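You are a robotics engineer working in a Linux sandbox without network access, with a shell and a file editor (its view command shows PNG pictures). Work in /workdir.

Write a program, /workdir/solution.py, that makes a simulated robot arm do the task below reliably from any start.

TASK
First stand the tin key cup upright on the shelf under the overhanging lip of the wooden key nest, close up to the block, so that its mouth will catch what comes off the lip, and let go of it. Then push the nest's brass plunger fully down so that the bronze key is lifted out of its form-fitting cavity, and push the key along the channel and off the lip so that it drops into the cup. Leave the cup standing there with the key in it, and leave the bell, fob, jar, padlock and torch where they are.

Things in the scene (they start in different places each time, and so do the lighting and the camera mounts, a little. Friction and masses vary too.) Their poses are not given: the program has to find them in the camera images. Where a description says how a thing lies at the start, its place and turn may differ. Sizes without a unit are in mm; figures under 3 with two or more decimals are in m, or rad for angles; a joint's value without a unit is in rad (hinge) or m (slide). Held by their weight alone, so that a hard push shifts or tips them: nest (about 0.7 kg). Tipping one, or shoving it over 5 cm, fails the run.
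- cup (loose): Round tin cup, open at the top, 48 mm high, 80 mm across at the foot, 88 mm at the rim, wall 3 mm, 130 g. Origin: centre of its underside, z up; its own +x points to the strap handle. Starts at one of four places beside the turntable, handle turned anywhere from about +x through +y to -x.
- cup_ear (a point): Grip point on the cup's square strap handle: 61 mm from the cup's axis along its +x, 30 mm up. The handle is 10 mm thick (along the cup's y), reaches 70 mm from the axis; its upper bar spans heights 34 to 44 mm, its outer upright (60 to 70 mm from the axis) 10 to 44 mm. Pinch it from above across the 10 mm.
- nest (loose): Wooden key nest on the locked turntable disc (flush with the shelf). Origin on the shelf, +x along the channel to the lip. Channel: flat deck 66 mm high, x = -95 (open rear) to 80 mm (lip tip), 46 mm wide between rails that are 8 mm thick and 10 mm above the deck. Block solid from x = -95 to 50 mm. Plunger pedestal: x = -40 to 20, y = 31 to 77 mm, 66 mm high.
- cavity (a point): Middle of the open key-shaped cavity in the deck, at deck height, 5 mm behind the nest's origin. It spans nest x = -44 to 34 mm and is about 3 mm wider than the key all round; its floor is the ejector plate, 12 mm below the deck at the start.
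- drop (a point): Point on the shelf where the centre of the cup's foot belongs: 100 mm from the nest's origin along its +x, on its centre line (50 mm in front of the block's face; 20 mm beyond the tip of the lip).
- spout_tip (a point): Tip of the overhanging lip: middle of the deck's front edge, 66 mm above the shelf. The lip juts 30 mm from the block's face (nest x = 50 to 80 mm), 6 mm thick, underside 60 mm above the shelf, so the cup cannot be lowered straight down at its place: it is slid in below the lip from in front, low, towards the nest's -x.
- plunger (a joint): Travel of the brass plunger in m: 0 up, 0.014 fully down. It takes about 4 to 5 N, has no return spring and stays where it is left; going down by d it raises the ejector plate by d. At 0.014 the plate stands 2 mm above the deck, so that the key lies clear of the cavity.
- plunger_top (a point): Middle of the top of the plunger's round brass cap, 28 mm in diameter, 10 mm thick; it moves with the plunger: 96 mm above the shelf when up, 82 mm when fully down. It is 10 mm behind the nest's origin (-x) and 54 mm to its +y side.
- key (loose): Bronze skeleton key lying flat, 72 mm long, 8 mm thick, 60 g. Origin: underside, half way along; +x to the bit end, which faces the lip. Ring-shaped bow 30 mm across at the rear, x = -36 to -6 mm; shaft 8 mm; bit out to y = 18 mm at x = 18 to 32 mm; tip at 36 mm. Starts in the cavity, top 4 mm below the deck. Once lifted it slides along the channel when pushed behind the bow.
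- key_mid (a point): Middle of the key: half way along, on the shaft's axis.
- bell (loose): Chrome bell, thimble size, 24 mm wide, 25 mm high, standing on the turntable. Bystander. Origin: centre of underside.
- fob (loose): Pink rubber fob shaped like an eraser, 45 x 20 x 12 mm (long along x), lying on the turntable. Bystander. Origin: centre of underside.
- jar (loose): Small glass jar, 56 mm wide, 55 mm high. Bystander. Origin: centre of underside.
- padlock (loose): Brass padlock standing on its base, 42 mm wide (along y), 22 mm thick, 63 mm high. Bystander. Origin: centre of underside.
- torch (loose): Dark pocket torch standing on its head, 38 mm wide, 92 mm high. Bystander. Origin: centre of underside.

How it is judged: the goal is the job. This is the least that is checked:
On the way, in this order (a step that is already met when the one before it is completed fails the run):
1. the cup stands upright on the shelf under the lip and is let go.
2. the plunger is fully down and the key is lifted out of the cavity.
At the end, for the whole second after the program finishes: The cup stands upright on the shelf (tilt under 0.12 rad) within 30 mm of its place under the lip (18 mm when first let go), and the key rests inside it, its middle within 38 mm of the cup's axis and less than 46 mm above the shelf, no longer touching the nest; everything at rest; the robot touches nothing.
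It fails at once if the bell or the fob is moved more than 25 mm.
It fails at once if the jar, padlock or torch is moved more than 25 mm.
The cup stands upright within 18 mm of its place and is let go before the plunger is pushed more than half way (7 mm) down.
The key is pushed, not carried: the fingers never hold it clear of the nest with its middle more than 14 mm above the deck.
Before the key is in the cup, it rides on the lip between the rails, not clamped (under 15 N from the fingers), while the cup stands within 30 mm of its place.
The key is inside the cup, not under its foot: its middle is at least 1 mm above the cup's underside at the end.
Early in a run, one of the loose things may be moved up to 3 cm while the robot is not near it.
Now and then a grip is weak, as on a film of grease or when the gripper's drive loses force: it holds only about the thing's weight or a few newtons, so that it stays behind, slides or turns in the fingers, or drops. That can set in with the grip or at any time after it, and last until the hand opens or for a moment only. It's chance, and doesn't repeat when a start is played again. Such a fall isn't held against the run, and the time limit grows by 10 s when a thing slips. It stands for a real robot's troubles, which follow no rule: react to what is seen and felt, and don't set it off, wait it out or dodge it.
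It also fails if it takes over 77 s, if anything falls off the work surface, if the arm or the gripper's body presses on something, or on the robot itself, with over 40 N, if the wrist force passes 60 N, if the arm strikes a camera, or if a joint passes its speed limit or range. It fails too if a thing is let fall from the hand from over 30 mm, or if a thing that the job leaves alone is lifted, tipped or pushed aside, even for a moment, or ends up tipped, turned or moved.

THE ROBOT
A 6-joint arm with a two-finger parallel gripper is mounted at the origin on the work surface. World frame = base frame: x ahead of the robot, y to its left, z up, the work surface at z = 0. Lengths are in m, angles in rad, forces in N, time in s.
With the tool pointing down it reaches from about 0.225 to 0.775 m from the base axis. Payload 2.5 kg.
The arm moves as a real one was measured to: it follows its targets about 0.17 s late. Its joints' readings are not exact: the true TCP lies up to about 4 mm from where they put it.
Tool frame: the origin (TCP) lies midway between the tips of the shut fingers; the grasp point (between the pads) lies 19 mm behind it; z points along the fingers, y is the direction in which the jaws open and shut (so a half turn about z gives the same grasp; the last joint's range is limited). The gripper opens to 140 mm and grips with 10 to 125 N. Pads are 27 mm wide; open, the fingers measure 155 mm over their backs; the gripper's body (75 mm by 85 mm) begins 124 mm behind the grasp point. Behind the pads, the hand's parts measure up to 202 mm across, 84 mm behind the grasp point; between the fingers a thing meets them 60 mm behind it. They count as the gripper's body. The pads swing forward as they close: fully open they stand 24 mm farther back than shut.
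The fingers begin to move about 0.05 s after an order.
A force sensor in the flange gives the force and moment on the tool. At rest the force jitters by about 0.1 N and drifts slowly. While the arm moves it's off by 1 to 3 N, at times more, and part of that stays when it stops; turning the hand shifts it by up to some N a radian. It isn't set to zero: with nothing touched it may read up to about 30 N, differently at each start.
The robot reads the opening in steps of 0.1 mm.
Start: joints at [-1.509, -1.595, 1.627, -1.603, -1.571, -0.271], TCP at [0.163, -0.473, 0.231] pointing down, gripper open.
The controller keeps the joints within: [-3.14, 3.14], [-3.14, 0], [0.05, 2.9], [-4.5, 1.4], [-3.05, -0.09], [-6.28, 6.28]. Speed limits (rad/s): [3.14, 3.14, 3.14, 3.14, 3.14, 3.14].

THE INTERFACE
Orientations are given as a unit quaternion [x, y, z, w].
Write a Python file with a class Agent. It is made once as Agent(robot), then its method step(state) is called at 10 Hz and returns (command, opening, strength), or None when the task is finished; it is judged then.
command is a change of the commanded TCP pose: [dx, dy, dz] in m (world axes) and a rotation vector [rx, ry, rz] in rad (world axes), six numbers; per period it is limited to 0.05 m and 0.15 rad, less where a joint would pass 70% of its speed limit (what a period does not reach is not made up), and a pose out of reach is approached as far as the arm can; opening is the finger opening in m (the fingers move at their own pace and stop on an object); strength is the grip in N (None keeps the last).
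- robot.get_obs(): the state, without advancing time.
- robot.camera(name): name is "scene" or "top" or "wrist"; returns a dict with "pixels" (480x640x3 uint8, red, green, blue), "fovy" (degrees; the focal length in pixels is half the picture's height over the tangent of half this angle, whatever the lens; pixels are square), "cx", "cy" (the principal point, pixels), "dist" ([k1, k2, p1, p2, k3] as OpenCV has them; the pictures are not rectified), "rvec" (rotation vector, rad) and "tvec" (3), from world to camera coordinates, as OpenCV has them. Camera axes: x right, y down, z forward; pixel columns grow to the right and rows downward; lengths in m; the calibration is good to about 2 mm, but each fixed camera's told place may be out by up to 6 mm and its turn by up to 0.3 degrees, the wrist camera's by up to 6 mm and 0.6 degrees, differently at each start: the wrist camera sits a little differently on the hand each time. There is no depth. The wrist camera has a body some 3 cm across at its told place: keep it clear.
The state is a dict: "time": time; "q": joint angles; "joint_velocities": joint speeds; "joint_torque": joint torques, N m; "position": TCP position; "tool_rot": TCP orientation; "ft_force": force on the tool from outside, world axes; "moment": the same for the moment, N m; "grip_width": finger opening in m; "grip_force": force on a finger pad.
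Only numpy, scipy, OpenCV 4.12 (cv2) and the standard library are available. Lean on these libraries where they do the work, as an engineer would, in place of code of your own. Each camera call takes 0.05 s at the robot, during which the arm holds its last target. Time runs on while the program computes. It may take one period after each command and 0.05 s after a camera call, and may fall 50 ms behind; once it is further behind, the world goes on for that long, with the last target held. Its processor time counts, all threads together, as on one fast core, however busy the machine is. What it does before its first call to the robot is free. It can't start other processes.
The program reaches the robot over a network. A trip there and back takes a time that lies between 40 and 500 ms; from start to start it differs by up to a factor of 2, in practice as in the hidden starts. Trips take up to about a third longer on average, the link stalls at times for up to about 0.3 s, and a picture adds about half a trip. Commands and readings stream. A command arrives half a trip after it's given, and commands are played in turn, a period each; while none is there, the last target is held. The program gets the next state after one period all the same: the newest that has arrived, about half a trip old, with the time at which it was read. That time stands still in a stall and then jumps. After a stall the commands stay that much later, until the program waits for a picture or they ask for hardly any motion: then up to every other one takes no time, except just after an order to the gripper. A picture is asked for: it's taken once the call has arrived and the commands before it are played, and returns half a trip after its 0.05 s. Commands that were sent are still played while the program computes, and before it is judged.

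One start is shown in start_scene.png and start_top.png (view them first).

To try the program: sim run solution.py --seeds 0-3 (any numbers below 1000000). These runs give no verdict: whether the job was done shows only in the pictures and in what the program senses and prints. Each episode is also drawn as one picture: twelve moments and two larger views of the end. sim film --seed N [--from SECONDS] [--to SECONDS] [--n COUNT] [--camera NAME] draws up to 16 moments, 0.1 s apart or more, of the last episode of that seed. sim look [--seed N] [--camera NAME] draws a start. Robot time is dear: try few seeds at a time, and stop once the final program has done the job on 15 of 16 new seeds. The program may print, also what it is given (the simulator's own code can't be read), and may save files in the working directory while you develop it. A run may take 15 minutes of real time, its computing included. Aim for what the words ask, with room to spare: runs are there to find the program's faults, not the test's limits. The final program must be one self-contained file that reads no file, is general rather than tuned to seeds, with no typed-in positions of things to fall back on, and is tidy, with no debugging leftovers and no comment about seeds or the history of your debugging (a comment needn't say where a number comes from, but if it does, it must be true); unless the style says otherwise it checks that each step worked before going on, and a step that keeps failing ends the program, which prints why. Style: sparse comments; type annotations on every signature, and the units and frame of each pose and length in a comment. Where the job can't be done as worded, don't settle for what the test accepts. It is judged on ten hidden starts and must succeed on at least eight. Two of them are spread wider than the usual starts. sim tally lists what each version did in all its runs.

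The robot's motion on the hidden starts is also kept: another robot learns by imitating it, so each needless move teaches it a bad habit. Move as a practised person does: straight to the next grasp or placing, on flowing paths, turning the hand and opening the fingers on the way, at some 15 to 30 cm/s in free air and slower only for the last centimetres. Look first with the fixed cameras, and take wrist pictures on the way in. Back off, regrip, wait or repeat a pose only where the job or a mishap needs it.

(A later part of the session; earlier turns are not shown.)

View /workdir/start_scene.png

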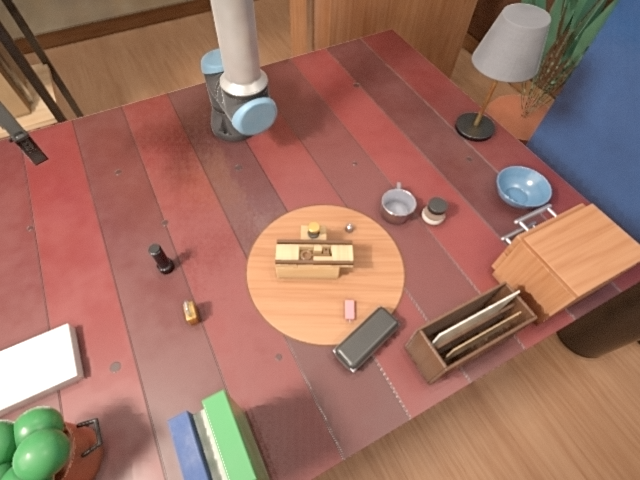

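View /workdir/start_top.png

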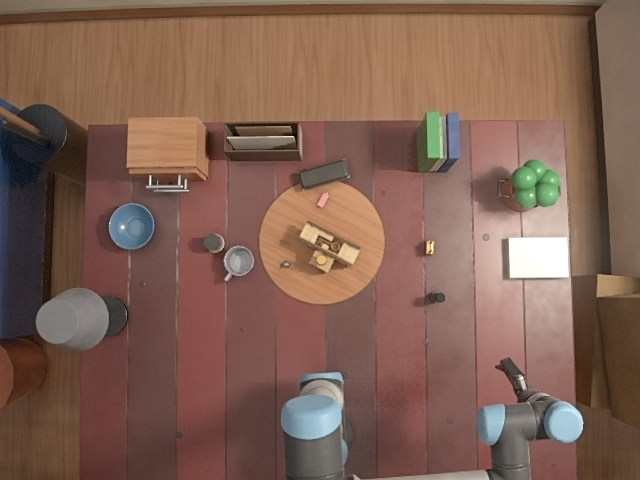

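```bash
cd /workdir; cp solution.py dev/v2.py; python3 - <<'E'
s=open('solution.py').read()
def rep(a,b):
    global s
    assert s.count(a)==1,a
    s=s.replace(a,b)
a=s.index("def refine_cup"); b=s.index("def nest_edges")
s=s[:a]+'''def refine_cup(view: View, guess: Array, spread: Array, handle_colour: Array | None = None) -> tuple[Array, float]:
    """The cup's pose fitted to its rim, and to its handle if told in what colour that stands out."""
    per_mm = view.matrix[0, 0] / np.linalg.norm(view.eye - guess[:3]) / 1000
    edges = [arc(CUP_RADIUS, CUP_HEIGHT, 0.3 * BRIGHT - RED)]
    if per_mm > 1:  # Close up, the bright rim shows against the inner wall, whatever the ground.
        edges.append(arc(CUP_RADIUS - CUP_WALL, CUP_HEIGHT, -0.5 * BRIGHT))
    if handle_colour is not None:
        edges += [line((0.049, -HANDLE_HALF_WIDTH, HANDLE_TOP), (0.067, -HANDLE_HALF_WIDTH, HANDLE_TOP), handle_colour),
                  line((0.067, HANDLE_HALF_WIDTH, HANDLE_TOP), (0.049, HANDLE_HALF_WIDTH, HANDLE_TOP), handle_colour)]
    return fit_edges(view, edges, to_world, guess, spread, (max(3, 6 * per_mm), max(2, 3 * per_mm), 3))


def find_cup(view: View, centre: Array, half: float) -> tuple[Array, float]:
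    """The standing cup's pose within `half` (m) of `centre`, and the quality of the fit.

    If `centre` is a pose, a handle at its yaw is preferred.
    """
    plan = Plan(view, centre, half + 0.06, CUP_HEIGHT, 0.002)
    radii = np.hypot(*plan.stencil(0.06))
    bright = plan.log @ BRIGHT
    rim = np.exp(-((radii - CUP_RADIUS + CUP_WALL / 2) / 0.002) ** 2) - np.exp(-((radii - CUP_RADIUS + 0.006) / 0.002) ** 2)
    xy, _ = plan.peak(correlate(np.clip(plan.log @ RED, 0.0, 0.3), radii > CUP_RADIUS)
                      + 2 * correlate(np.clip(bright - cv2.GaussianBlur(bright, (0, 0), 2), -0.1, 0.1), rim))
    # The handle is the grey spoke that differs most from the ground on both sides of it.
    yaws = np.radians(np.arange(0, 360, 2))
    spokes = (xy + np.linspace(0.051, 0.066, 6)[:, None, None] * heading(yaws) - plan.corner) / plan.cell
    axes = np.array([RED, 0.3 * BRIGHT])
    around = cv2.remap(plan.log, spokes.astype(np.float32), None, cv2.INTER_LINEAR, borderMode=cv2.BORDER_REPLICATE).mean(axis=0) @ axes.T
    around = gaussian_filter1d(around, 1.5, axis=0, mode="wrap")
    sides = np.array([around - np.roll(around, step, axis=0) for step in (-5, 5)])
    contrast = sides.sum(axis=0) / (np.linalg.norm(sides.sum(axis=0), axis=1, keepdims=True) + 1e-9)
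    handle = np.sum(sides * contrast, axis=2).min(axis=0) * np.interp(around[:, 0], (0.12, 0.25), (1, 0.1))
    if len(centre) == 4:
        handle[abs(wrap(yaws - centre[3])) > 0.15] *= 0.3
    best = handle.argmax()
    return refine_cup(view, np.array([*xy, 0, yaws[best]]), np.array([0.01, 0.01, 0, 0.05]), contrast[best] @ axes)


'''+s[b:]
a=s.index("def arc("); b=s.index("def fit_edges")
s=s[:a]+'''def arc(radius: float, z: float, colour: Array) -> Edge:
    """A level circle about the origin, run anticlockwise, with a gap at +x."""
    return Edge(np.column_stack([radius * heading(np.linspace(0.3, 2 * np.pi - 0.3, 50)), np.full(50, z)]), colour)


'''+s[b:]
rep('''    def match(self, image: Array, template: Array) -> tuple[Array, float]:
        return self.peak(cv2.matchTemplate(image, template.astype(np.float32), cv2.TM_CCOEFF_NORMED))

''','')
rep('''@dataclass
class Edge''','''def correlate(image: Array, template: Array) -> Array:
    return cv2.matchTemplate(image, template.astype(np.float32), cv2.TM_CCOEFF_NORMED)


@dataclass
class Edge''')
rep("plan.match(image, template - cv2.GaussianBlur(template, (0, 0), 6))","plan.peak(correlate(image, template - cv2.GaussianBlur(template, (0, 0), 6)))")
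rep("plan.match(np.clip(plan.log @ YELLOW, 0.05, 0.3), np.hypot(*plan.stencil(0.22)) < DISC_RADIUS)[0]","plan.peak(correlate(np.clip(plan.log @ YELLOW, 0.05, 0.3), np.hypot(*plan.stencil(0.22)) < DISC_RADIUS))[0]")
rep("new.match(new.log @ thing.colour, old.log @ thing.colour)","new.peak(correlate(new.log @ thing.colour, old.log @ thing.colour))")
rep("HANDLE_TOP = 0.044\nHANDLE_REACH = 0.070\n","CUP_WALL = 0.003\nHANDLE_TOP = 0.044\n")
rep("gaussian_filter1d, map_coordinates","gaussian_filter1d")
rep('''            self.cup, cup_fit = find_cup(top, WORK_CENTRE, WORK_HALF[1] + 0.03)
''','''            self.cup, cup_fit = find_cup(top, WORK_CENTRE, WORK_HALF[1] + 0.03)
            if cup_fit < 0.8:  # Glare on the shelf can wash the cup out in one view.
                self.cup, cup_fit = max((self.cup, cup_fit), find_cup(self.scene, WORK_CENTRE, WORK_HALF[1] + 0.03), key=lambda found: found[1])
''')
open('solution.py','w').write(s)
E
cd dev; sed -i 's/arc((0,0,.048),.044,0,6.28,RED,40)/arc(.044,.048,RED)/' g.py; python3 g.py; cat > h.py <<'E'
from util import *
import sys,glob; sys.path.insert(0,'..')
import solution as A, v2 as B
np.set_printoptions(precision=1,suppress=True,linewidth=200)
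K=np.array([1e3,1e3,1e3,57.3])
old=pickle.load(open('layouts.pkl','rb'))
print(); print(np.abs([(lambda d:[*d[:3],A.wrap(d[3])])(A.find_cup(A.View(load(s)['top']),A.WORK_CENTRE,.51)[0]-old[s][1]) for s in range(24)]).max(0)*K)
for f in sorted(glob.glob('../data/log[0-9]*.pkl')):
    L=pickle.load(open(f,'rb')); w=[(i,c) for n,i,c in L['pics'] if n=='wrist']; e=A.calibrate_wrist(w[0][1],L['states'][0]); v0=A.View(w[0][1],e); tcp=v0.rot.apply(L['states'][0]['position'])+v0.shift
    out=f[8:-4]
    for k,(i,c) in enumerate(w[1:]):
        v=A.View(c,e); p,up=v.rot.inv().apply([tcp-v.shift,[0,-1,0]]); seat=A.cup_in(np.array([*p,np.arctan2(up[1],up[0])]))
        if abs(L['states'][i-1]['grip_width']-.009)<.002 and p[2]<.06:
            a,qa=A.refine_cup(v,seat,np.array([.005,.005,.01,0])); b,qb=B.refine_cup(v,seat,np.array([.005,.005,.01,0]))
            out+=f' H z {(a-seat)[2]*1e3:.1f}/{(b-seat)[2]*1e3:.1f} q {qa:.2f}'
        else:
            b,qb=B.find_cup(v,seat[:2],.09); a,qa=A.find_cup(v,b,.045); d=a-b; d[3]=A.wrap(d[3])
            out+=f' | {np.linalg.norm(d[:2])*1e3:.1f} {d[3]*57:.0f} q {qa:.2f}'
    print(out)
E
python3 h.py
```

```text
wrist 100 [ 0.53591366 18.10262425 33.44274478 33.64152208] [0.54310345 0.60301724 0.72413793] 26
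0 top 7 0.59 scene 10 0.92 | 1 top 11 0.45 scene 14 0.98 | 2 top 123 0.36 scene 8 0.91 | 3 top 710 0.36 scene 3 0.94 | 4 top 635 0.32 scene 5 0.7 | 5 top 363 0.38 scene 4 0.8 | 6 top 626 0.45 scene 6 0.89 | 7 top 8 0.52 scene 5 0.92 | 8 top 887 0.48 scene 9 0.97 | 9 top 13 0.44 scene 15 0.67 | 10 top 617 0.47 scene 2 0.67 | 11 top 778 0.26 scene 6 0.97 | 12 top 13 0.24 scene 10 0.89 | 13 top 9 0.41 scene 6 0.85 | 14 top 605 0.29 scene 0 0.91 | 15 top 630 0.47 scene 2 1.0 | 16 top 7 0.5 scene 15 0.98 | 17 top 453 0.56 scene 12 0.77 | 18 top 6 0.44 scene 6 1.0 | 19 top 13 0.45 scene 10 1.0 | 20 top 541 0.5 scene 6 0.86 | 21 top 620 0.26 scene 12 0.86 | 22 top 86 0.3 scene 5 0.95 | 23 top 678 0.36 scene 6 0.98 | 
[0.5 1.2 0.  1.6]
log1 | 0.1 0 q 0.83 H z -9.3/-10.9 q 0.73 | 0.1 0 q 0.71 H z 1.3/-0.6 q 0.69 | 0.4 0 q 0.71 | 0.2 0 q 0.76
log11 | 0.2 0 q 0.83 H z -0.2/-1.4 q 0.73 | 0.1 -0 q 0.69 | 0.1 0 q 0.77
log15 | 0.2 0 q 0.94 H z -0.2/-1.8 q 0.55 | 0.6 1 q 0.68 | 0.3 -0 q 0.74
log19 | 0.2 -4 q 0.83 | 0.1 -1 q 0.82 | 0.2 0 q 0.95 | 0.4 -0 q 0.81 H z -0.2/-2.1 q 0.64 | 0.1 -0 q 0.72 | 0.1 1 q 0.65 | 0.1 1 q 0.69 | 0.1 -47 q 0.66
log21 | 0.1 0 q 0.91 H z 0.2/-2.3 q 0.53 | 0.5 1 q 0.71 | 0.5 1 q 0.67
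log30 | 0.2 -0 q 0.75 H z 2.2/1.3 q 0.77 H z 1.7/0.6 q 0.68 | 0.1 0 q 0.66 | 0.2 -0 q 0.76
log31 | 0.1 0 q 0.81 H z 0.4/-0.6 q 0.64 | 0.2 0 q 0.68 | 0.1 1 q 0.68
log32 | 0.2 0 q 0.89 H z -9.4/-11.5 q 0.69 | 0.2 0 q 0.64 H z 0.8/-1.0 q 0.66 | 0.2 -0 q 0.76 | 0.1 -0 q 0.71
log33 | 0.1 -0 q 0.84 H z 2.0/-1.6 q 0.57 | 0.5 0 q 0.75 | 0.2 0 q 0.73
log34 | 0.1 -0 q 0.84 H z -0.1/-1.8 q 0.66 | 0.5 0 q 0.72 | 0.3 0 q 0.75
log4 | 0.0 0 q 0.84 H z -10.8/-12.4 q 0.71 | 0.2 0 q 0.79 H z 0.2/-1.8 q 0.55 | 0.5 -0 q 0.70 | 0.2 -0 q 0.77
```

```bash
cd /workdir/dev; python3 - <<'E'
s=open('g.py').read()
s=s.replace("if d>3 or q<.5: ims.append(cv2.putText(g['pixels'][::2,::2].copy(),f'{d:.0f} {q:.2f}'","if d>3 or q<.5: ims.append(cv2.putText(g['pixels'][40:340,130:480].copy(),f'{np.linalg.norm((c-cup)[:2])*1e3:.0f}mm {wrap(c[3]-cup[3])*57:.0f}deg {q:.2f}'")
open('g.py','w').write(s)
E
python3 g.py | head -1
```

View /workdir/pics/o1.png

```text
wrist 100 [ 0.53591366 18.10262425 33.44274478 33.64152208] [0.54310345 0.60301724 0.72413793] 26
```

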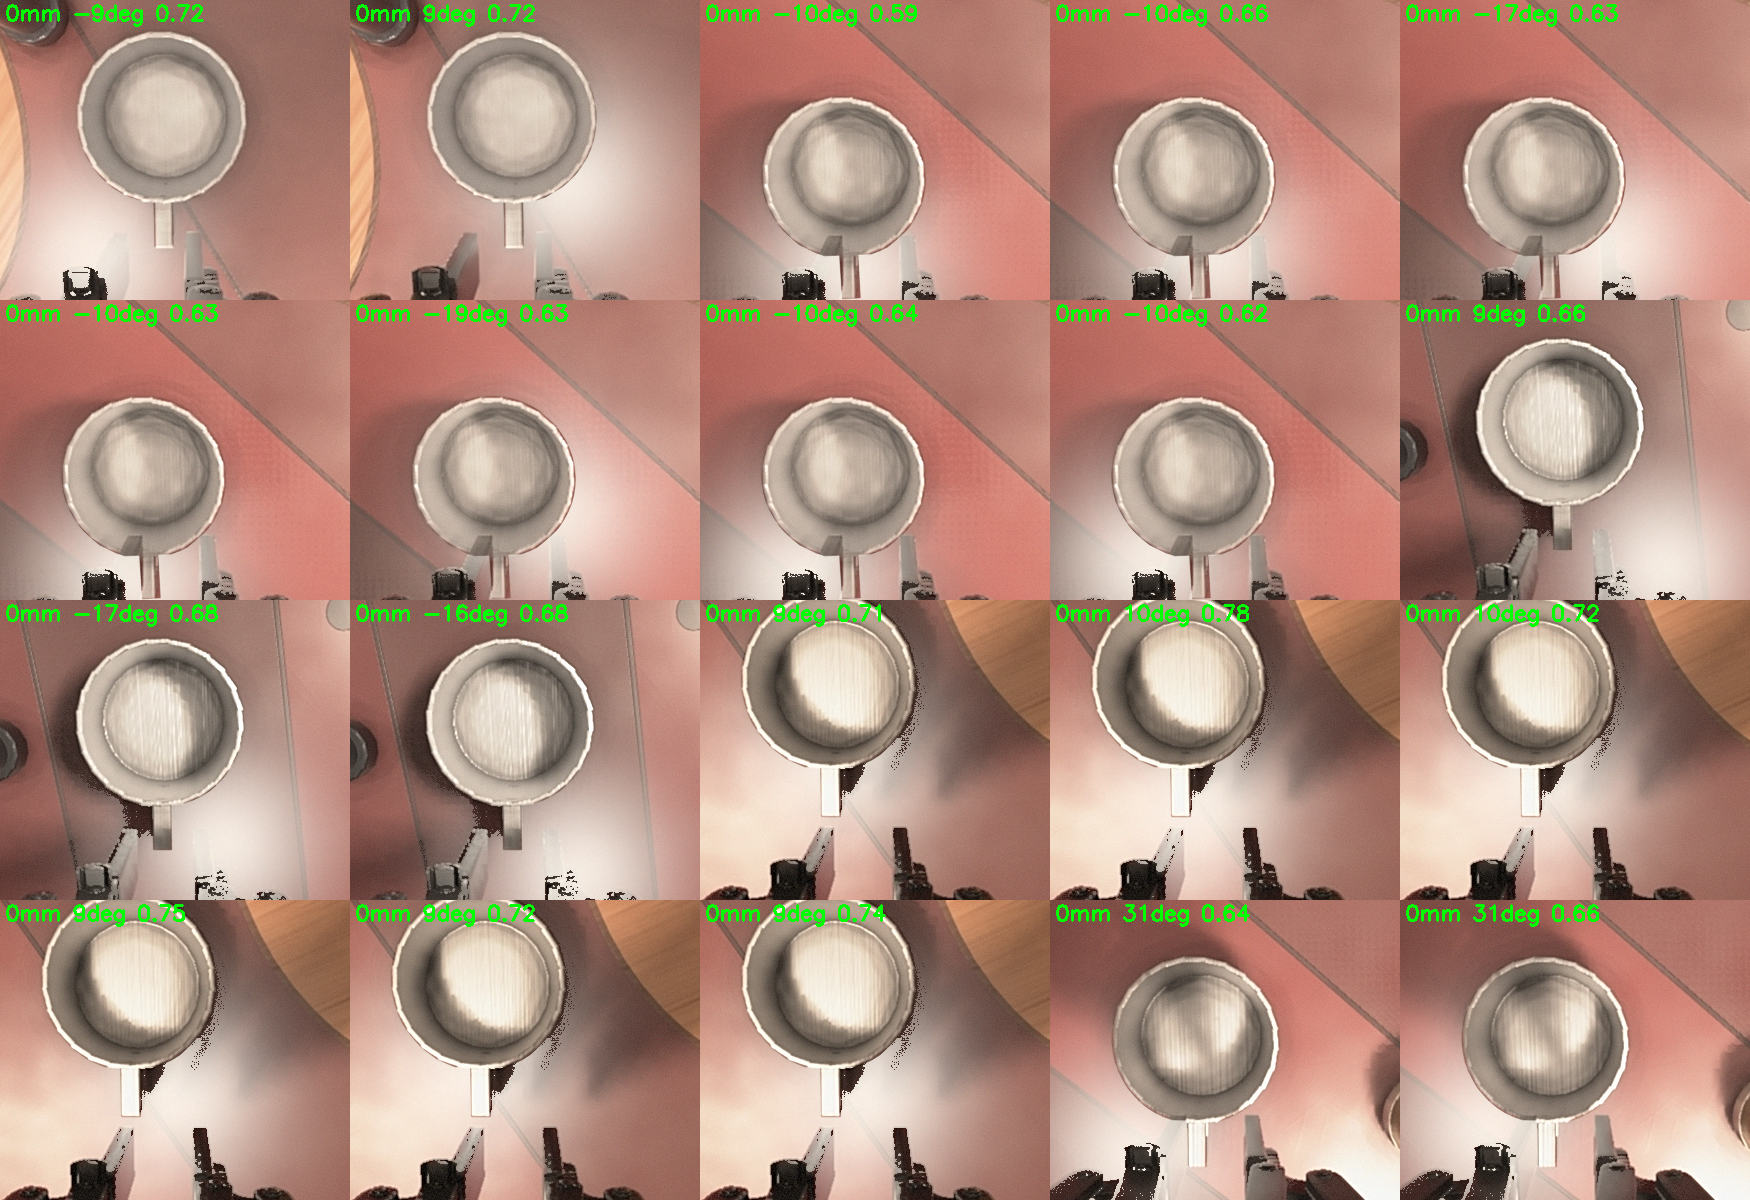

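```bash
cd /workdir; python3 - <<'E'
s=open('solution.py').read()
def rep(a,b):
    global s
    assert s.count(a)==1,a
    s=s.replace(a,b)
a=s.index("def refine_cup"); b=s.index("def nest_edges")
s=s[:a]+'''def refine_cup(view: View, guess: Array, spread: Array) -> tuple[Array, float]:
    """The cup's pose fitted to its rim and, unless the yaw is fixed, to its handle; see fit_edges."""
    per_mm = view.scale_at(guess)
    edges = [arc(CUP_RADIUS, CUP_HEIGHT, TIN)]
    if per_mm > 1:  # Close up, the bright rim shows against the inner wall, even in glare.
        edges.append(arc(CUP_RADIUS - CUP_WALL, CUP_HEIGHT, -0.5 * BRIGHT))
    if spread[3]:
        edges += [line((0.049, -HANDLE_HALF_WIDTH, HANDLE_TOP), (0.067, -HANDLE_HALF_WIDTH, HANDLE_TOP), TIN),
                  line((0.067, HANDLE_HALF_WIDTH, HANDLE_TOP), (0.049, HANDLE_HALF_WIDTH, HANDLE_TOP), TIN)]
    return fit_edges(view, edges, to_world, guess, spread, (max(3, 6 * per_mm), max(2, 3 * per_mm), 3))


def find_cup(view: View, centre: Array, half: float, yaw: float | None = None) -> tuple[Array, float]:
    """The standing cup's pose within `half` (m) of world point `centre`, and the quality of the fit.

    The handle is looked for only if no `yaw` is given.
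    """
    plan = Plan(view, centre, half + 0.06, CUP_HEIGHT, 0.002)
    radii = np.hypot(*plan.stencil(0.06))
    red, bright = np.clip(plan.log @ RED, 0.0, 0.3), plan.log @ BRIGHT
    rim = np.exp(-((radii - CUP_RADIUS + CUP_WALL / 2) / 0.002) ** 2) - np.exp(-((radii - CUP_RADIUS + 0.006) / 0.002) ** 2)
    xy, _ = plan.peak(correlate(red, radii > CUP_RADIUS)
                      + 2 * correlate(np.clip(bright - cv2.GaussianBlur(bright, (0, 0), 2), -0.1, 0.1), rim))
    if yaw is not None:
        return refine_cup(view, np.array([*xy, 0, yaw]), np.array([0.01, 0.01, 0, 0]))
    # The handle is the spoke that is greyer than the ground on both sides of it.
    yaws = np.radians(np.arange(0, 360, 2))
    spokes = (xy + np.linspace(0.051, 0.066, 6)[:, None, None] * heading(yaws) - plan.corner) / plan.cell
    grey = cv2.remap(0.15 * bright - red, spokes.astype(np.float32), None, cv2.INTER_LINEAR, borderMode=cv2.BORDER_REPLICATE)
    grey = gaussian_filter1d(grey.mean(axis=0), 1.5, mode="wrap")
    yaw = yaws[np.argmax(grey - np.maximum(np.roll(grey, 6), np.roll(grey, -6)))]
    return refine_cup(view, np.array([*xy, 0, yaw]), np.array([0.01, 0.01, 0, 0.2]))


'''+s[b:]
rep("PALE_WOOD = YELLOW","TIN = 0.3 * BRIGHT - RED\nPALE_WOOD = YELLOW")
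rep("    per_mm = view.matrix[0, 0] / np.linalg.norm(view.eye - guess[:3]) / 1000\n","    per_mm = view.scale_at(guess)\n")
rep('''    def project(self''','''    def scale_at(self, pose: Array) -> float:
        """Pixels per mm at this pose."""
        return self.matrix[0, 0] / np.linalg.norm(self.eye - pose[:3]) / 1000

    def project(self''')
a=s.index("            self.cup, cup_fit = find_cup(top"); b=s.index("            if min(nest_fit")
s=s[:a]+'''            (above, above_fit), (side, side_fit) = (find_cup(view, WORK_CENTRE, WORK_HALF[1] + 0.03) for view in (top, self.scene))
            # Glare on the shelf can wash the cup out in one of the views.
            self.cup, cup_fit = (above, above_fit) if above_fit > min(0.8, side_fit) else (side, side_fit)
            self.cup_sure = np.linalg.norm(hand_on(above)[:2] - hand_on(side)[:2]) < 0.015
'''+s[b:]
a=s.index("    def see_cup"); b=s.index("    def seat_error")
s=s[:a]+'''    def see_cup(self, view: View) -> bool:
        """Update the standing cup's place. Its yaw is kept, as the fingers may hide the handle."""
        cup, fit = find_cup(view, self.cup, 0.045, self.cup[3])
        if fit > GOOD_FIT:
            self.cup = cup
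        return fit > GOOD_FIT

    def search_cup(self) -> Steps:
        """Find the cup and its handle afresh, from well above the place where it was last known."""
        over = raised(self.pinch_pose(), CLEAR_HEIGHT + 0.05)
        yield from self.come_down(over - [*(0.02 * heading(over[3])), 0, 0])
        cup, fit = find_cup(self.wrist_view(), self.cup, 0.15)
        if fit < GOOD_FIT:
            cup, fit = find_cup(View(self.robot.camera("scene")), self.cup, 0.4)
        if fit < GOOD_FIT:
            raise Failure("the cup is not to be seen standing upright")
        self.cup, self.cup_sure = cup, True

'''+s[b:]
rep('''        above = raised(pose, CLEAR_HEIGHT + 0.04)
''','''        above = raised(pose, max(pose[2], CLEAR_HEIGHT + 0.04))
''')
rep('''        lift = [raised(self.target, CLEAR_HEIGHT)] if self.target[2] < CLEAR_HEIGHT - 0.01 else []
        yield from self.move(*lift, middle, above, raised(pose, CLEAR_HEIGHT), pose)''','''        lift = [raised(self.target, z) for z in (0.09, CLEAR_HEIGHT) if z > self.target[2] + 0.01]
        yield from self.move(*lift, middle, above, raised(pose, max(pose[2], CLEAR_HEIGHT)), pose)''')
a=s.index("    def draw_cup_clear"); b=s.index("        pinch = self.pinch_pose()")
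s=s[:a]+'''    def draw_cup_clear(self) -> Steps:
        """Slide the cup to freer ground, with the shut fingers in its mouth."""
        draw, slack = 0.035, 0.025  # m: the cup's travel, and the fingers' before they meet its wall
        self.opening, self.cup_sure = 0.0, False
        yield from self.come_down(raised(self.pinch_pose(), LOOK_HEIGHT) - [*(0.025 * heading(self.cup[3])), 0, 0])
        if not self.see_cup(self.wrist_view()):
            return
        ways = np.pad(heading(np.arange(16) * np.pi / 8), ((0, 0), (0, 2)))
        room = [clearances(self.cup + share * draw * ways, self.nest, self.places).min(axis=1) for share in (0.5, 1)]
        way = ways[np.argmax(np.minimum(room[0] + 0.01, room[1]))]
        inside = np.array([*self.cup[:2], 0.02, self.target[3]])
        yield from self.move(raised(inside, LOOK_HEIGHT), raised(inside, LOOK_HEIGHT), inside, brake=0.35)
        yield from self.move(inside + (slack + draw) * way, speed=0.08)
        self.cup += draw * way
        yield from self.move(self.target - 0.01 * way, raised(self.target - 0.01 * way, LOOK_HEIGHT))

    def take_cup(self) -> Action:
        """Pinch the handle: from above, or afresh if the open fingers are still astride it."""
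        self.opening = OPEN
        if not self.cup_sure:
            yield from self.search_cup()
        from_above = self.target[2] > LOW_HAND
        if from_above:
            if self.handle_blocked():
                yield from self.draw_cup_clear()
                return "the handle was hemmed in, so the cup was drawn clear"
            yield from self.come_down(raised(self.pinch_pose(), LOOK_HEIGHT))
        if not self.see_cup(self.wrist_view()):
            self.cup_sure = False
            return "the cup was not where it had been seen"
'''+s[b:]
a=s.index("        over_handle = ["); b=s.index("        yield self.go(pinch)\n        self.unloaded")
s=s[:a]+'''        if from_above:
            if self.handle_blocked():
                return "the handle was too close to something"
            yield from self.move(raised(pinch, LOOK_HEIGHT), raised(pinch, LOOK_HEIGHT - 0.01), pinch, brake=0.35)
        elif np.linalg.norm((pinch - self.target)[:2]) < 0.009:
            yield from self.move(pinch, brake=0.2)
        else:
            self.cup_sure = False
            return "the cup had settled away from the fingers"
'''+s[b:]
rep('''        trouble = "the grip on the handle was weak" if self.holding() else "the fingers missed the handle"
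        yield from self.let_go()
        return trouble''','''        self.cup_sure = self.holding()
        yield from self.let_go()
        return "the grip on the handle was weak" if self.cup_sure else "the fingers missed the handle"''')
rep('''                self.cup = raised(cup_in(self.measured()), 0)
                yield from self.search_cup()
''','''                self.cup, self.cup_sure = raised(cup_in(self.measured()), 0), False
''')
rep('''        if not self.see_cup(view):
            yield from self.search_cup()
        miss = self.cup_miss()
        return None if miss < 0.012 else f"the cup stood {1000 * miss:.0f} mm from its place"''','''        if self.see_cup(view) and self.cup_miss() < 0.012:
            return None
        self.cup_sure = False
        return "the cup was not standing in its place"''')
open('solution.py','w').write(s)
for f in ('dev/log.py','dev/f1.py'):
    t=open(f).read().replace("spy('find_cup',lambda a,r: len(a[1])==4 and P('  cup',r[1],dp(r[0],a[1])))","spy('find_cup',lambda a,r: P('  cup',r[1],dp(r[0],a[1]) if len(a[1])==4 else r[0]*K))"); open(f,'w').write(t)
E
cd dev; cat > h.py <<'E'
from util import *
import sys,glob; sys.path.insert(0,'..')
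from solution import *
class Rb:
    def __init__(s,d): s.d=d
    def camera(s,n): return s.d[n]
sets=[(s,load(s)) for s in range(24)]
for f in sorted(glob.glob('../data/log[3-9][0-9]*.pkl')):
    L=pickle.load(open(f,'rb')); d={n:c for n,i,c in L['pics'][:3]}; d['state']=L['states'][0]; sets.append((f[8:-4],d))
import time
for s,d in sets:
    a=Agent(Rb(d)); a.state=d['state']; t=time.process_time(); a.survey(); t=time.process_time()-t
    c,q=find_cup(a.scene,WORK_CENTRE,.51)
    print(s,a.cup_sure,round(np.linalg.norm(hand_on(c)[:2]-hand_on(a.cup)[:2])*1e3),'blocked' if a.handle_blocked() else '',round(t,2),end=' | ')
E
OMP_NUM_THREADS=1 python3 h.py; cd ..; cat solution.py
```

```text
0 True 0  0.29 | 1 True 2  0.28 | 2 True 1  0.27 | 3 True 4  0.27 | 4 True 5  0.27 | 5 True 3  0.26 | 6 True 1  0.27 | 7 True 2  0.27 | 8 True 3  0.28 | 9 True 5  0.28 | 10 True 2  0.28 | 11 True 1  0.28 | 12 True 4  0.28 | 13 True 2  0.28 | 14 True 1  0.27 | 15 True 5  0.28 | 16 True 2  0.28 | 17 True 1  0.3 | 18 True 2  0.29 | 19 True 1  0.3 | 20 True 2  0.3 | 21 True 3  0.3 | 22 True 3  0.31 | 23 True 4  0.29 | log30 True 3  0.3 | log31 True 2  0.29 | log32 True 2  0.3 | log33 True 1  0.29 | log34 True 3  0.28 | """Stand the key cup under the nest's lip, press the plunger, and push the key into the cup.

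Lengths are in m, angles in rad, forces in N and times in s. A pose is [x, y, z, yaw] in the
world (robot base) frame unless a comment names another frame. The hand always points down;
its yaw is the heading of the tool's +x, the side that carries the wrist camera.
"""
from collections.abc import Callable, Generator
from dataclasses import dataclass
from typing import Any

import cv2
import numpy as np
from scipy.interpolate import BSpline
from scipy.ndimage import gaussian_filter1d
from scipy.optimize import least_squares
from scipy.spatial.transform import Rotation

cv2.setNumThreads(1)

Array = np.ndarray

# Cup frame, m.
CUP_RADIUS = 0.044
CUP_HEIGHT = 0.048
CUP_WALL = 0.003
HANDLE_TOP = 0.044
HANDLE_HALF_WIDTH = 0.005

# Nest frame, m.
DECK = 0.066
LIP_UNDERSIDE = 0.060
RAIL_TOP = 0.076
REAR, LIP = -0.095, 0.080
RAIL_INNER, RAIL_OUTER = 0.023, 0.031
PEDESTAL = (-0.040, 0.020, 0.031, 0.077)  # x from, x to, y from, y to
CAP = np.array([-0.010, 0.054, 0.096])
CAP_RADIUS = 0.014
PLUNGER_TRAVEL = 0.014
DROP_X = 0.100

WORK_CENTRE, WORK_HALF = np.array([0.5, 0.0]), np.array([0.25, 0.48])  # m, world xy: the area searched
DISC_RADIUS = 0.19  # m, the turntable as measured in the top picture

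# Weights on log red, green and blue; the ratios do not change with shading.
BRIGHT = np.array([0.3, 0.5, 0.2], np.float32)
RED = np.array([1.0, -1.0, 0.0], np.float32)
YELLOW = np.array([0.0, 1.0, -1.0], np.float32)
TIN = 0.3 * BRIGHT - RED
PALE_WOOD = YELLOW - RED + 0.2 * BRIGHT

NEST_TURNS = np.linspace(-0.2, 0.2, 5)  # rad, tried round a known yaw
GOOD_FIT = 0.45  # share of an outline that must be found in a picture


class Failure(Exception):
    """A step of the job could not be done."""


def wrap(angle: float | Array) -> float | Array:
    return (angle + np.pi) % (2 * np.pi) - np.pi


def wound(yaw: float) -> float:
    """A held cup's yaw, in the one turn that keeps the last joint well inside its range."""
    return wrap(yaw + 1.5 * np.pi) - 1.5 * np.pi


def heading(angle: float | Array) -> Array:
    return np.stack([np.cos(angle), np.sin(angle)], axis=-1)


def to_world(pose: Array, points: Array) -> Array:
    """Points (m) of the frame at `pose`, in the world frame."""
    return Rotation.from_rotvec([0, 0, pose[3]]).apply(points) + pose[:3]


def to_local(pose: Array, points: Array) -> Array:
    """World points (m) in the frame at `pose`."""
    return Rotation.from_rotvec([0, 0, -pose[3]]).apply(points - pose[:3])


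# ---------------------------------------------------------------- vision


class View:
    """One picture with its calibration."""

    def __init__(self, shot: dict[str, Any], mount_error: Array | None = None) -> None:
        focal = shot["pixels"].shape[0] / 2 / np.tan(np.radians(shot["fovy"]) / 2)
        self.matrix = np.array([[focal, 0, shot["cx"]], [0, focal, shot["cy"]], [0, 0, 1]])
        self.dist = np.asarray(shot["dist"], float)
        self.log = np.log(cv2.GaussianBlur(shot["pixels"].astype(np.float32), (0, 0), 0.7) + 8)
        # World to camera frame; mount_error is [shift (m), rotation vector] in the camera frame.
        self.rot, self.shift = Rotation.from_rotvec(shot["rvec"]), np.asarray(shot["tvec"], float)
        if mount_error is not None:
            turn = Rotation.from_rotvec(mount_error[3:])
            self.rot, self.shift = turn * self.rot, turn.apply(self.shift) + mount_error[:3]
        self.eye = -self.rot.inv().apply(self.shift)  # m, world

    def move(self, offset: Array) -> None:
        """Correct the camera's place, so that all it sees lies `offset` (m, world) farther on."""
        self.eye = self.eye + offset
        self.shift = -self.rot.apply(self.eye)

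    def scale_at(self, pose: Array) -> float:
        """Pixels per mm at this pose."""
        return self.matrix[0, 0] / np.linalg.norm(self.eye - pose[:3]) / 1000

    def project(self, points: Array) -> Array:
        """Pixels of world points (m)."""
        return cv2.projectPoints(points, self.rot.as_rotvec(), self.shift, self.matrix, self.dist)[0][:, 0]


class Plan:
    """A view redrawn on a level square of the world (m): columns run along x, rows along y."""

    def __init__(self, view: View, centre: Array, half: float, height: float, cell: float) -> None:
        size = 2 * round(half / cell) + 1
        self.cell, self.corner = cell, np.asarray(centre[:2]) - cell * (size // 2)
        to_camera = view.rot.as_matrix() @ np.array([[cell, 0, self.corner[0]], [0, cell, self.corner[1]], [0, 0, height]])
        to_camera[:, 2] += view.shift
        maps = cv2.initUndistortRectifyMap(view.matrix, view.dist, np.linalg.inv(to_camera), np.eye(3), (size, size), cv2.CV_32FC1)
        self.log = cv2.remap(view.log, *maps, cv2.INTER_LINEAR, borderMode=cv2.BORDER_REPLICATE)
        self.seen = (maps[0] >= 0) & (maps[0] < view.log.shape[1]) & (maps[1] >= 0) & (maps[1] < view.log.shape[0])
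        self.xy = self.corner + cell * np.dstack(np.meshgrid(np.arange(size), np.arange(size)))

    def distance(self, point: Array) -> Array:
        """Of each cell from a world point, m."""
        return np.linalg.norm(self.xy - point[:2], axis=-1)

    def peak(self, score: Array) -> tuple[Array, float]:
        """World xy (m) and value of the best cell; a smaller map lies centred on the plan."""
        _, value, _, cell = cv2.minMaxLoc(score)
        return self.corner + self.cell * (np.array(cell) + (len(self.log) - len(score)) / 2), value

    def stencil(self, half: float, yaw: float = 0.0) -> tuple[Array, Array]:
        """x and y (m) of a template's cells, in a frame turned by `yaw` about its middle."""
        steps = self.cell * np.arange(-round(half / self.cell), round(half / self.cell) + 1)
        x, y = np.meshgrid(steps, steps)
        return x * np.cos(yaw) + y * np.sin(yaw), y * np.cos(yaw) - x * np.sin(yaw)


def correlate(image: Array, template: Array) -> Array:
    return cv2.matchTemplate(image, template.astype(np.float32), cv2.TM_CCOEFF_NORMED)


@dataclass
class Edge:
    """A polyline (m, model frame); seen from the camera, `colour` is greater on its left."""

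    points: Array
    colour: Array


def line(start: tuple, end: tuple, colour: Array, count: int = 8) -> Edge:
    return Edge(np.linspace(start, end, count), colour)


def arc(radius: float, z: float, colour: Array) -> Edge:
    """A level circle about the origin, run anticlockwise, with a gap at +x."""
    return Edge(np.column_stack([radius * heading(np.linspace(0.3, 2 * np.pi - 0.3, 50)), np.full(50, z)]), colour)


def fit_edges(view: View, edges: list[Edge], place: Callable[[Array, Array], Array], guess: Array,
              spread: Array, reaches: tuple[float, ...]) -> tuple[Array, float]:
    """Fit `place(parameters, model points) -> world points` to the picture's edges.

    `spread` is the guess's standard deviation (0 fixes a parameter), `reaches` the search widths
    in pixels, wide to narrow. Returns the parameters and the share of the points that lie on an edge.
    """
    points = np.vstack([edge.points for edge in edges])
    ahead = points + 0.05 * np.vstack([np.gradient(edge.points, axis=0) for edge in edges])
    colours = np.vstack([np.tile(edge.colour, (len(edge.points), 1)) for edge in edges])
    rows, columns = view.log.shape[:2]
    scaled = np.zeros(len(guess))
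    for reach in reaches:
        pixels = view.project(place(guess + scaled * spread, points))
        along = view.project(place(guess + scaled * spread, ahead)) - pixels
        left = along[:, ::-1] * [1, -1] / np.linalg.norm(along, axis=1, keepdims=True)
        offsets = np.arange(-reach, reach + 0.1, 0.25)
        probes = (pixels[:, None] + offsets[:, None] * left[:, None]).astype(np.float32)
        profiles = np.einsum("nkc,nc->nk", cv2.remap(view.log, probes, None, cv2.INTER_LINEAR, borderMode=cv2.BORDER_REPLICATE), colours)
        slopes = 4 * gaussian_filter1d(profiles, 3, axis=1, order=1, mode="nearest")
        inside = np.all((pixels > 0) & (pixels < [columns - 1, rows - 1]), axis=1)
        found = inside & (slopes.max(axis=1) > 0.012)
        targets = pixels + offsets[slopes.argmax(axis=1), None] * left
        tolerance = max(0.6, reach / 6)

        def misses(trial: Array) -> Array:
            return np.sum((view.project(place(guess + trial * spread, points)) - targets) * left, axis=1)

        def residuals(trial: Array) -> Array:
            squashed = np.arcsinh(misses(trial)[found] / tolerance)
            return np.concatenate([squashed, trial])

        scaled = least_squares(residuals, scaled, loss="soft_l1", max_nfev=8, ftol=1e-3).x
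    on_edge = found & (np.abs(misses(scaled)) < max(1.2, 0.4 * reaches[-1]))
    return guess + scaled * spread, float(on_edge.sum() / max(inside.sum(), 20))


def calibrate_wrist(shot: dict[str, Any], state: dict[str, Any]) -> Array:
    """The wrist camera's mount error (see View), from the outline of the fully open pads."""
    view = View(shot)
    x, inner, outer, tip = 0.0128, 0.0707, 0.0768, -0.0257  # m, tool frame, averaged from pictures
    edges = []
    for side in (1, -1):
        corners = np.array([(-x, inner, tip - 0.035), (-x, inner, tip), (x, inner, tip), (x, outer, tip), (x, outer, tip - 0.05)]) * [1, side, 1]
        for start, end, count in zip(corners, corners[1:], (12, 12, 5, 12)):
            edges.append(line(0.85 * start + 0.15 * end, 0.15 * start + 0.85 * end, side * (BRIGHT + RED), count))
    tool = Rotation.from_quat(state["tool_rot"])

    def place(error: Array, points: Array) -> Array:
        seen = view.rot.apply(tool.apply(points) + state["position"]) + view.shift
        return view.rot.inv().apply(Rotation.from_rotvec(error[3:]).apply(seen) + error[:3] - view.shift)

    error, share = fit_edges(view, edges, place, np.zeros(6), np.repeat([0.003, 0.004], 3), (24, 12, 5, 3))
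    return error if share > GOOD_FIT else np.zeros(6)


def refine_cup(view: View, guess: Array, spread: Array) -> tuple[Array, float]:
    """The cup's pose fitted to its rim and, unless the yaw is fixed, to its handle; see fit_edges."""
    per_mm = view.scale_at(guess)
    edges = [arc(CUP_RADIUS, CUP_HEIGHT, TIN)]
    if per_mm > 1:  # Close up, the bright rim shows against the inner wall, even in glare.
        edges.append(arc(CUP_RADIUS - CUP_WALL, CUP_HEIGHT, -0.5 * BRIGHT))
    if spread[3]:
        edges += [line((0.049, -HANDLE_HALF_WIDTH, HANDLE_TOP), (0.067, -HANDLE_HALF_WIDTH, HANDLE_TOP), TIN),
                  line((0.067, HANDLE_HALF_WIDTH, HANDLE_TOP), (0.049, HANDLE_HALF_WIDTH, HANDLE_TOP), TIN)]
    return fit_edges(view, edges, to_world, guess, spread, (max(3, 6 * per_mm), max(2, 3 * per_mm), 3))


def find_cup(view: View, centre: Array, half: float, yaw: float | None = None) -> tuple[Array, float]:
    """The standing cup's pose within `half` (m) of world point `centre`, and the quality of the fit.

    The handle is looked for only if no `yaw` is given.
    """
    plan = Plan(view, centre, half + 0.06, CUP_HEIGHT, 0.002)
    radii = np.hypot(*plan.stencil(0.06))
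    red, bright = np.clip(plan.log @ RED, 0.0, 0.3), plan.log @ BRIGHT
    rim = np.exp(-((radii - CUP_RADIUS + CUP_WALL / 2) / 0.002) ** 2) - np.exp(-((radii - CUP_RADIUS + 0.006) / 0.002) ** 2)
    xy, _ = plan.peak(correlate(red, radii > CUP_RADIUS)
                      + 2 * correlate(np.clip(bright - cv2.GaussianBlur(bright, (0, 0), 2), -0.1, 0.1), rim))
    if yaw is not None:
        return refine_cup(view, np.array([*xy, 0, yaw]), np.array([0.01, 0.01, 0, 0]))
    # The handle is the spoke that is greyer than the ground on both sides of it.
    yaws = np.radians(np.arange(0, 360, 2))
    spokes = (xy + np.linspace(0.051, 0.066, 6)[:, None, None] * heading(yaws) - plan.corner) / plan.cell
    grey = cv2.remap(0.15 * bright - red, spokes.astype(np.float32), None, cv2.INTER_LINEAR, borderMode=cv2.BORDER_REPLICATE)
    grey = gaussian_filter1d(grey.mean(axis=0), 1.5, mode="wrap")
    yaw = yaws[np.argmax(grey - np.maximum(np.roll(grey, 6), np.roll(grey, -6)))]
    return refine_cup(view, np.array([*xy, 0, yaw]), np.array([0.01, 0.01, 0, 0.2]))


def nest_edges(eye: Array) -> list[Edge]:
    """The nest's outline in its own frame, as seen from `eye` (m, nest frame)."""
    # From afar the rails are too thin to show their hue; close up, hue tells them from their shadows.
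    inner, outer = (BRIGHT, BRIGHT) if np.linalg.norm(eye) > 0.6 else (YELLOW + 0.15 * BRIGHT, YELLOW + RED + 0.3 * BRIGHT)
    edges = []
    for low, high in ((RAIL_INNER, RAIL_OUTER), (-RAIL_OUTER, -RAIL_INNER)):
        for y, sign in ((low, -1), (high, 1)):
            z = DECK if sign * (eye[1] - y) > 0 else RAIL_TOP
            edges.append(line((REAR + 0.005, y, z), (LIP - 0.005, y, z), sign * (inner if abs(y) == RAIL_INNER else outer), 24))
    x0, x1, y0, y1 = PEDESTAL
    edges += [line((LIP, -0.018, DECK), (LIP, 0.018, DECK), PALE_WOOD, 12),
              line((REAR, 0.018, DECK), (REAR, -0.018, DECK), PALE_WOOD, 12),
              line((x1, y0 + 0.012, DECK), (x1, y1 - 0.003, DECK), PALE_WOOD),
              line((x0, y1 - 0.003, DECK), (x0, y0 + 0.012, DECK), PALE_WOOD),
              line((x1 - 0.003, y1, DECK), (x0 + 0.003, y1, DECK), PALE_WOOD)]
    return edges


def find_nest(view: View, centre: Array, half: float, yaws: Array, cup: Array | None = None) -> tuple[Array, float]:
    """The nest's pose within `half` (m) of `centre` and near one of `yaws`, and the fit's quality.

    A single yaw is kept as it is. The picture of a cup at pose `cup` is ignored.
    """
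    plan = Plan(view, centre, half + 0.105, DECK + 0.004, 0.003)
    image = plan.log @ PALE_WOOD
    usable = plan.seen if cup is None else plan.seen & (plan.distance(cup) > CUP_RADIUS + 0.008)
    image[~usable] = np.median(image[usable])
    image -= cv2.GaussianBlur(image, (0, 0), 6)
    trials = []
    for yaw in yaws:
        x, y = plan.stencil(0.105, yaw)
        length = (x > REAR) & (x < LIP)
        template = 1.0 * (length & (abs(y) < RAIL_INNER)) - 0.5 * (length & (abs(y) >= RAIL_INNER) & (abs(y) < RAIL_OUTER))
        template += (x > PEDESTAL[0]) & (x < PEDESTAL[1]) & (y > PEDESTAL[2]) & (y < PEDESTAL[3])
        template[(np.hypot(x + 0.026, y) < 0.018) | ((abs(x - 0.01) < 0.024) & (abs(y) < 0.007))] = 0
        template = cv2.GaussianBlur(template, (0, 0), 0.8)
        xy, score = plan.peak(correlate(image, template - cv2.GaussianBlur(template, (0, 0), 6)))
< truncated lines 291-623 >
...with the jaws along the channel."""
        yaw = self.target[3] + wrap(2 * (self.nest[3] + np.pi / 2 - self.target[3])) / 2
        return np.array([*to_world(self.nest, np.array([x, y, z])), yaw])

    def lookout(self, x: float) -> Array:
        """The hand pose, at this nest x (m), from which the fingers do not hide the channel."""
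        return self.over_nest(x, -0.045 * np.sign(np.sin(self.target[3] - self.nest[3])), CLEAR_HEIGHT)

    # Looking

    def wrist_view(self) -> View:
        return View(self.robot.camera("wrist"), self.mount_error)

    def survey(self) -> None:
        """Find everything from the start pose. The two fixed cameras are made to agree on the nest."""
        shot = self.robot.camera("wrist")
        self.mount_error = calibrate_wrist(shot, self.state)
        wrist = View(shot, self.mount_error)
        self.tcp = wrist.rot.apply(self.state["position"]) + wrist.shift  # m, wrist camera frame
        for _ in range(3):
            top, self.scene = View(self.robot.camera("top")), View(self.robot.camera("scene"))
            disc = find_disc(top)
            nest, nest_fit = find_nest(top, disc, 0.07, np.radians(np.arange(0, 360, 6)))
            aslant, aslant_fit = find_nest(self.scene, nest, 0.03, nest[3] + NEST_TURNS)
            self.nest = (nest + aslant) / 2
            self.scene_nest = np.append(self.nest[:3], aslant[3])  # As the scene camera sees it.
            top.move(self.nest[:3] - nest[:3])
            self.scene.move(self.nest[:3] - aslant[:3])
            (above, above_fit), (side, side_fit) = (find_cup(view, WORK_CENTRE, WORK_HALF[1] + 0.03) for view in (top, self.scene))
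            # Glare on the shelf can wash the cup out in one of the views.
            self.cup, cup_fit = (above, above_fit) if above_fit > min(0.8, side_fit) else (side, side_fit)
            self.cup_sure = np.linalg.norm(hand_on(above)[:2] - hand_on(side)[:2]) < 0.015
            if min(nest_fit, aslant_fit, cup_fit) > GOOD_FIT:
                self.places = self.first_places = find_bystanders(top, self.scene, disc, self.nest, self.cup)
                return
        raise Failure("the fixed cameras do not show the nest and the cup")

    def look_round(self) -> None:
        """Update the nest and the bystanders, which may have been moved since the survey."""
        scene = View(self.robot.camera("scene"))
        scene.move(self.scene.eye - scene.eye)
        nest, fit = find_nest(scene, self.nest, 0.04, self.nest[3] + NEST_TURNS, self.cup)
        if fit > GOOD_FIT:
            self.nest, self.scene_nest = self.nest + nest - self.scene_nest, nest
        self.places = follow_bystanders(self.scene, scene, self.first_places)

    def see_nest(self, view: View, turns: Array) -> None:
        """Update the nest's pose if the picture shows it well, trying these turns from its last yaw."""
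        nest, fit = find_nest(view, self.nest, 0.04, self.nest[3] + turns, self.cup)
        if fit > GOOD_FIT:
            self.nest = nest

    def see_cup(self, view: View) -> bool:
        """Update the standing cup's place. Its yaw is kept, as the fingers may hide the handle."""
        cup, fit = find_cup(view, self.cup, 0.045, self.cup[3])
        if fit > GOOD_FIT:
            self.cup = cup
        return fit > GOOD_FIT

    def search_cup(self) -> Steps:
        """Find the cup and its handle afresh, from well above the place where it was last known."""
        over = raised(self.pinch_pose(), CLEAR_HEIGHT + 0.05)
        yield from self.come_down(over - [*(0.02 * heading(over[3])), 0, 0])
        cup, fit = find_cup(self.wrist_view(), self.cup, 0.15)
        if fit < GOOD_FIT:
            cup, fit = find_cup(View(self.robot.camera("scene")), self.cup, 0.4)
        if fit < GOOD_FIT:
            raise Failure("the cup is not to be seen standing upright")
        self.cup, self.cup_sure = cup, True

    def seat_error(self, view: View) -> Array | None:
        """World offset (m) of the held cup from its proper place in the fingers; None if it has slipped."""
        # The arm lags behind its target, so the hand's pose is taken from the picture's.
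        tcp, picture_up = view.rot.inv().apply([self.tcp - view.shift, [0, -1, 0]])
        seated = cup_in(np.array([*tcp, np.arctan2(picture_up[1], picture_up[0])]))
        seen, fit = refine_cup(view, seated, np.array([0.005, 0.005, 0.01, 0]))
        error = (seen - seated)[:3]
        return error if fit > GOOD_FIT and np.linalg.norm(error) < 0.006 else None

    # The cup

    def pinch_pose(self) -> Array:
        pose = hand_on(np.array([*self.cup[:2], 0, wound(self.cup[3])]))
        turn = wrap(pose[3] - self.target[3])
        if abs(turn) < 0.8:
            pose[3] = self.target[3] + turn
        return pose

    def holding(self) -> bool:
        return abs(self.state["grip_width"] - 2 * HANDLE_HALF_WIDTH) < 0.004

    def firm(self) -> bool:
        return self.state["grip_force"] > 0.6 * GRIP

    def handle_blocked(self) -> bool:
        return clearances(self.cup[None], self.nest, self.places, parts=CARRIED[1:])[0, :-1].min() < 0.007

    def draw_cup_clear(self) -> Steps:
        """Slide the cup to freer ground, with the shut fingers in its mouth."""
        draw, slack = 0.035, 0.025  # m: the cup's travel, and the fingers' before they meet its wall
        self.opening, self.cup_sure = 0.0, False
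        yield from self.come_down(raised(self.pinch_pose(), LOOK_HEIGHT) - [*(0.025 * heading(self.cup[3])), 0, 0])
        if not self.see_cup(self.wrist_view()):
            return
        ways = np.pad(heading(np.arange(16) * np.pi / 8), ((0, 0), (0, 2)))
        room = [clearances(self.cup + share * draw * ways, self.nest, self.places).min(axis=1) for share in (0.5, 1)]
        way = ways[np.argmax(np.minimum(room[0] + 0.01, room[1]))]
        inside = np.array([*self.cup[:2], 0.02, self.target[3]])
        yield from self.move(raised(inside, LOOK_HEIGHT), raised(inside, LOOK_HEIGHT), inside, brake=0.35)
        yield from self.move(inside + (slack + draw) * way, speed=0.08)
        self.cup += draw * way
        yield from self.move(self.target - 0.01 * way, raised(self.target - 0.01 * way, LOOK_HEIGHT))

    def take_cup(self) -> Action:
        """Pinch the handle: from above, or afresh if the open fingers are still astride it."""
        self.opening = OPEN
        if not self.cup_sure:
            yield from self.search_cup()
        from_above = self.target[2] > LOW_HAND
        if from_above:
            if self.handle_blocked():
                yield from self.draw_cup_clear()
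                return "the handle was hemmed in, so the cup was drawn clear"
            yield from self.come_down(raised(self.pinch_pose(), LOOK_HEIGHT))
        if not self.see_cup(self.wrist_view()):
            self.cup_sure = False
            return "the cup was not where it had been seen"
        pinch = self.pinch_pose()
        if from_above:
            if self.handle_blocked():
                return "the handle was too close to something"
            yield from self.move(raised(pinch, LOOK_HEIGHT), raised(pinch, LOOK_HEIGHT - 0.01), pinch, brake=0.35)
        elif np.linalg.norm((pinch - self.target)[:2]) < 0.009:
            yield from self.move(pinch, brake=0.2)
        else:
            self.cup_sure = False
            return "the cup had settled away from the fingers"
        yield self.go(pinch)
        self.unloaded = self.state["ft_force"][2]
        self.opening = 0.0
        yield self.go(pinch)
        self.look_round()
        self.route = plan_carry(cup_in(pinch), self.nest, self.places)
        self.state = self.robot.get_obs()
        yield from self.wait(lambda: self.state["grip_width"] < 0.012)
        yield from self.wait(self.firm, 2)
        if self.holding() and self.firm():
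            return None
        self.cup_sure = self.holding()
        yield from self.let_go()
        return "the grip on the handle was weak" if self.cup_sure else "the fingers missed the handle"

    def carry_cup(self) -> Action:
        route = hand_on(self.route)
        # A route that climbs over something is broken at the foot of the climb, to check the grip.
        climb = int(np.argmax(route[:, 2] > LOW_HAND))
        if climb:
            if trouble := (yield from self.carry_along(route[:climb])):
                return trouble
            if self.seat_error(self.wrist_view()) is None:
                yield from self.set_down()
                return "the cup turned in the fingers"
        return (yield from self.carry_along(route[max(climb - 1, 0):]))

    def carry_along(self, path: Array) -> Action:
        for pose in timed(path, 0.25, 0.6):
            if not self.holding():
                self.cup, self.cup_sure = raised(cup_in(self.measured()), 0), False
                return "the cup slipped out of the fingers"
            if not self.firm() and pose[2] < LOW_HAND:
                yield self.go((self.target + pose) / 2)
                yield from self.set_down()
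                return "the grip went weak"
            yield self.go(pose)
        return None

    def slide_cup_in(self) -> Action:
        view = self.wrist_view()
        error = self.seat_error(view)
        if error is None:
            yield from self.set_down()
            return "the cup turned in the fingers"
        self.cup = raised(cup_in(self.target), 0)
        self.see_nest(view, np.zeros(1))  # Only the lip is in view, which says little about the yaw.
        shift = np.append((to_world(self.nest, np.array([PLACE_X, 0, 0])) - self.cup[:3] - error)[:2], [0, 0])
        low = raised(self.target, EAR_HEIGHT + SLIDE_HEIGHT)
        yield from self.move(low + 0.1 * shift, low + 0.3 * shift, low + shift, raised(low + shift, EAR_HEIGHT + 0.001),
                             speed=0.1, brake=0.2)
        yield from self.set_down()
        return None

    def set_down(self) -> Steps:
        """Lower the cup until the shelf is felt or the hand is as low as it took it, and let go."""
        yield from self.touch_down(self.unloaded + 2.5, EAR_HEIGHT, 0.003 if self.target[2] > EAR_HEIGHT + 0.003 else 0.0015)
        self.cup = raised(cup_in(self.target), 0)
        yield from self.let_go()

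    def let_go(self) -> Steps:
        self.opening = OPEN
        yield from self.wait(lambda: self.state["grip_width"] > 0.018)

    def check_cup(self) -> Action:
        """Look at the cup and the nest on the way to the plunger."""
        path = curve([self.target, raised(self.target, 0.08), raised(self.target, CLEAR_HEIGHT + 0.005), self.lookout(0.04)])
        for pose in timed(path, FREE_SPEED, 0.6):
            if pose[2] > 0.105:
                self.opening = 0.0
            yield self.go(pose)
        view = self.wrist_view()
        self.see_nest(view, NEST_TURNS)
        if self.see_cup(view) and self.cup_miss() < 0.012:
            return None
        self.cup_sure = False
        return "the cup was not standing in its place"

    def cup_miss(self) -> float:
        """The cup's distance (m) from its place under the lip."""
        return float(np.linalg.norm(to_local(self.nest, self.cup[:3])[:2] - [DROP_X, 0]))

    # The key

    def press_plunger(self) -> Action:
        self.opening = 0.0
        self.nest[2] = 0.0
        cap, bottom = self.over_nest(*CAP), CAP[2] - PLUNGER_TRAVEL
        yield from self.move(raised(cap, CLEAR_HEIGHT), raised(cap, CAP[2] + 0.015), raised(cap, CAP[2] + 0.005), brake=0.4)
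        # The cap's height is felt on the way down, so that the hand need only creep at the stop.
        free_forces, last_free, depth = [], np.inf, bottom + 0.004
        for _ in range(30):
            height, force = self.state["position"][2], self.state["ft_force"][2]
            if height > CAP[2] + 0.004 or not free_forces:
                free_forces.append(force)
            elif force > np.median(free_forces) + 2.2:
                if last_free > CAP[2] - 0.004:
                    depth = np.clip(last_free - 0.0015 - PLUNGER_TRAVEL, bottom - 0.0015, depth)
                break
            elif height < depth + 0.0005:
                break
            last_free = height
            yield self.go(raised(cap, max(self.target[2] - 0.0025, depth)))
        while self.target[2] > depth:
            yield self.go(raised(cap, max(self.target[2] - 0.003, depth)))
        stopped = yield from self.touch_down(np.median(free_forces) + 9, bottom - 0.006)
        error = self.state["position"][2] - bottom
        if not stopped or error > 0.006:
            yield from self.look_again()
            return "the plunger's stop was not felt"
        self.nest[2] = error  # The stop gives the nest's height as the joints read it.
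        return None

    def look_again(self) -> Steps:
        yield from self.move(raised(self.target, CLEAR_HEIGHT), self.lookout(0.04))
        self.see_nest(self.wrist_view(), NEST_TURNS)

    def push_key(self) -> Action:
        # The stroke slants towards +y, against the key's bent to veer to the side of its bit,
        # and slows at the lip, so that the key tips off it well inside the cup's mouth.
        start, end = self.over_nest(-0.060, -0.003, PUSH_HEIGHT), self.over_nest(LIP, 0.004, PUSH_HEIGHT)
        yield from self.move(raised(self.target, 0.102), raised(start, 0.105), raised(start, 0.085), start, brake=0.35)
        yield self.go(start)
        forces = []
        for pose in timed(curve([start, end]), 0.12, 0.06):
            forces.append(-self.state["ft_force"][:2] @ heading(self.nest[3]))
            if min(forces[-3:]) > np.median(forces[:3]) + 3.5:
                yield from self.look_again()
                return "the push was blocked"
            yield self.go(pose)
        return None

    def look_into_cup(self) -> Steps:
        """Draw back to where the camera sees the cup's floor; returns what find_key does."""
        ahead = self.target + [*(0.015 * heading(self.nest[3])), 0.01, 0]
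        yield from self.move(ahead, raised(ahead, CLEAR_HEIGHT), raised(ahead, CLEAR_HEIGHT + 0.005), self.lookout(0.14))
        view = self.wrist_view()
        if not self.see_cup(view) or self.cup_miss() > 0.028:
            raise Failure("the cup was knocked from its place")
        return find_key(view, self.cup, self.nest)

    def check_key(self) -> Action:
        area, reach = yield from self.look_into_cup()
        # A key that lies flat spans the cup's floor. One that does not is swept off the lip's edge.
        if area > KEY_AREA and reach < 0.027:
            print("The key seems to lean on the lip.")
            start, end = (self.over_nest(LIP + 0.012, y, CUP_HEIGHT + 0.007) for y in (-0.05, 0.02))
            yield from self.move(raised(start, CLEAR_HEIGHT), raised(start, 0.1), start, brake=0.35)
            yield from self.move(end, speed=0.06)
            area, _ = yield from self.look_into_cup()
        return None if area > KEY_AREA else "no key was seen in the cup"
```

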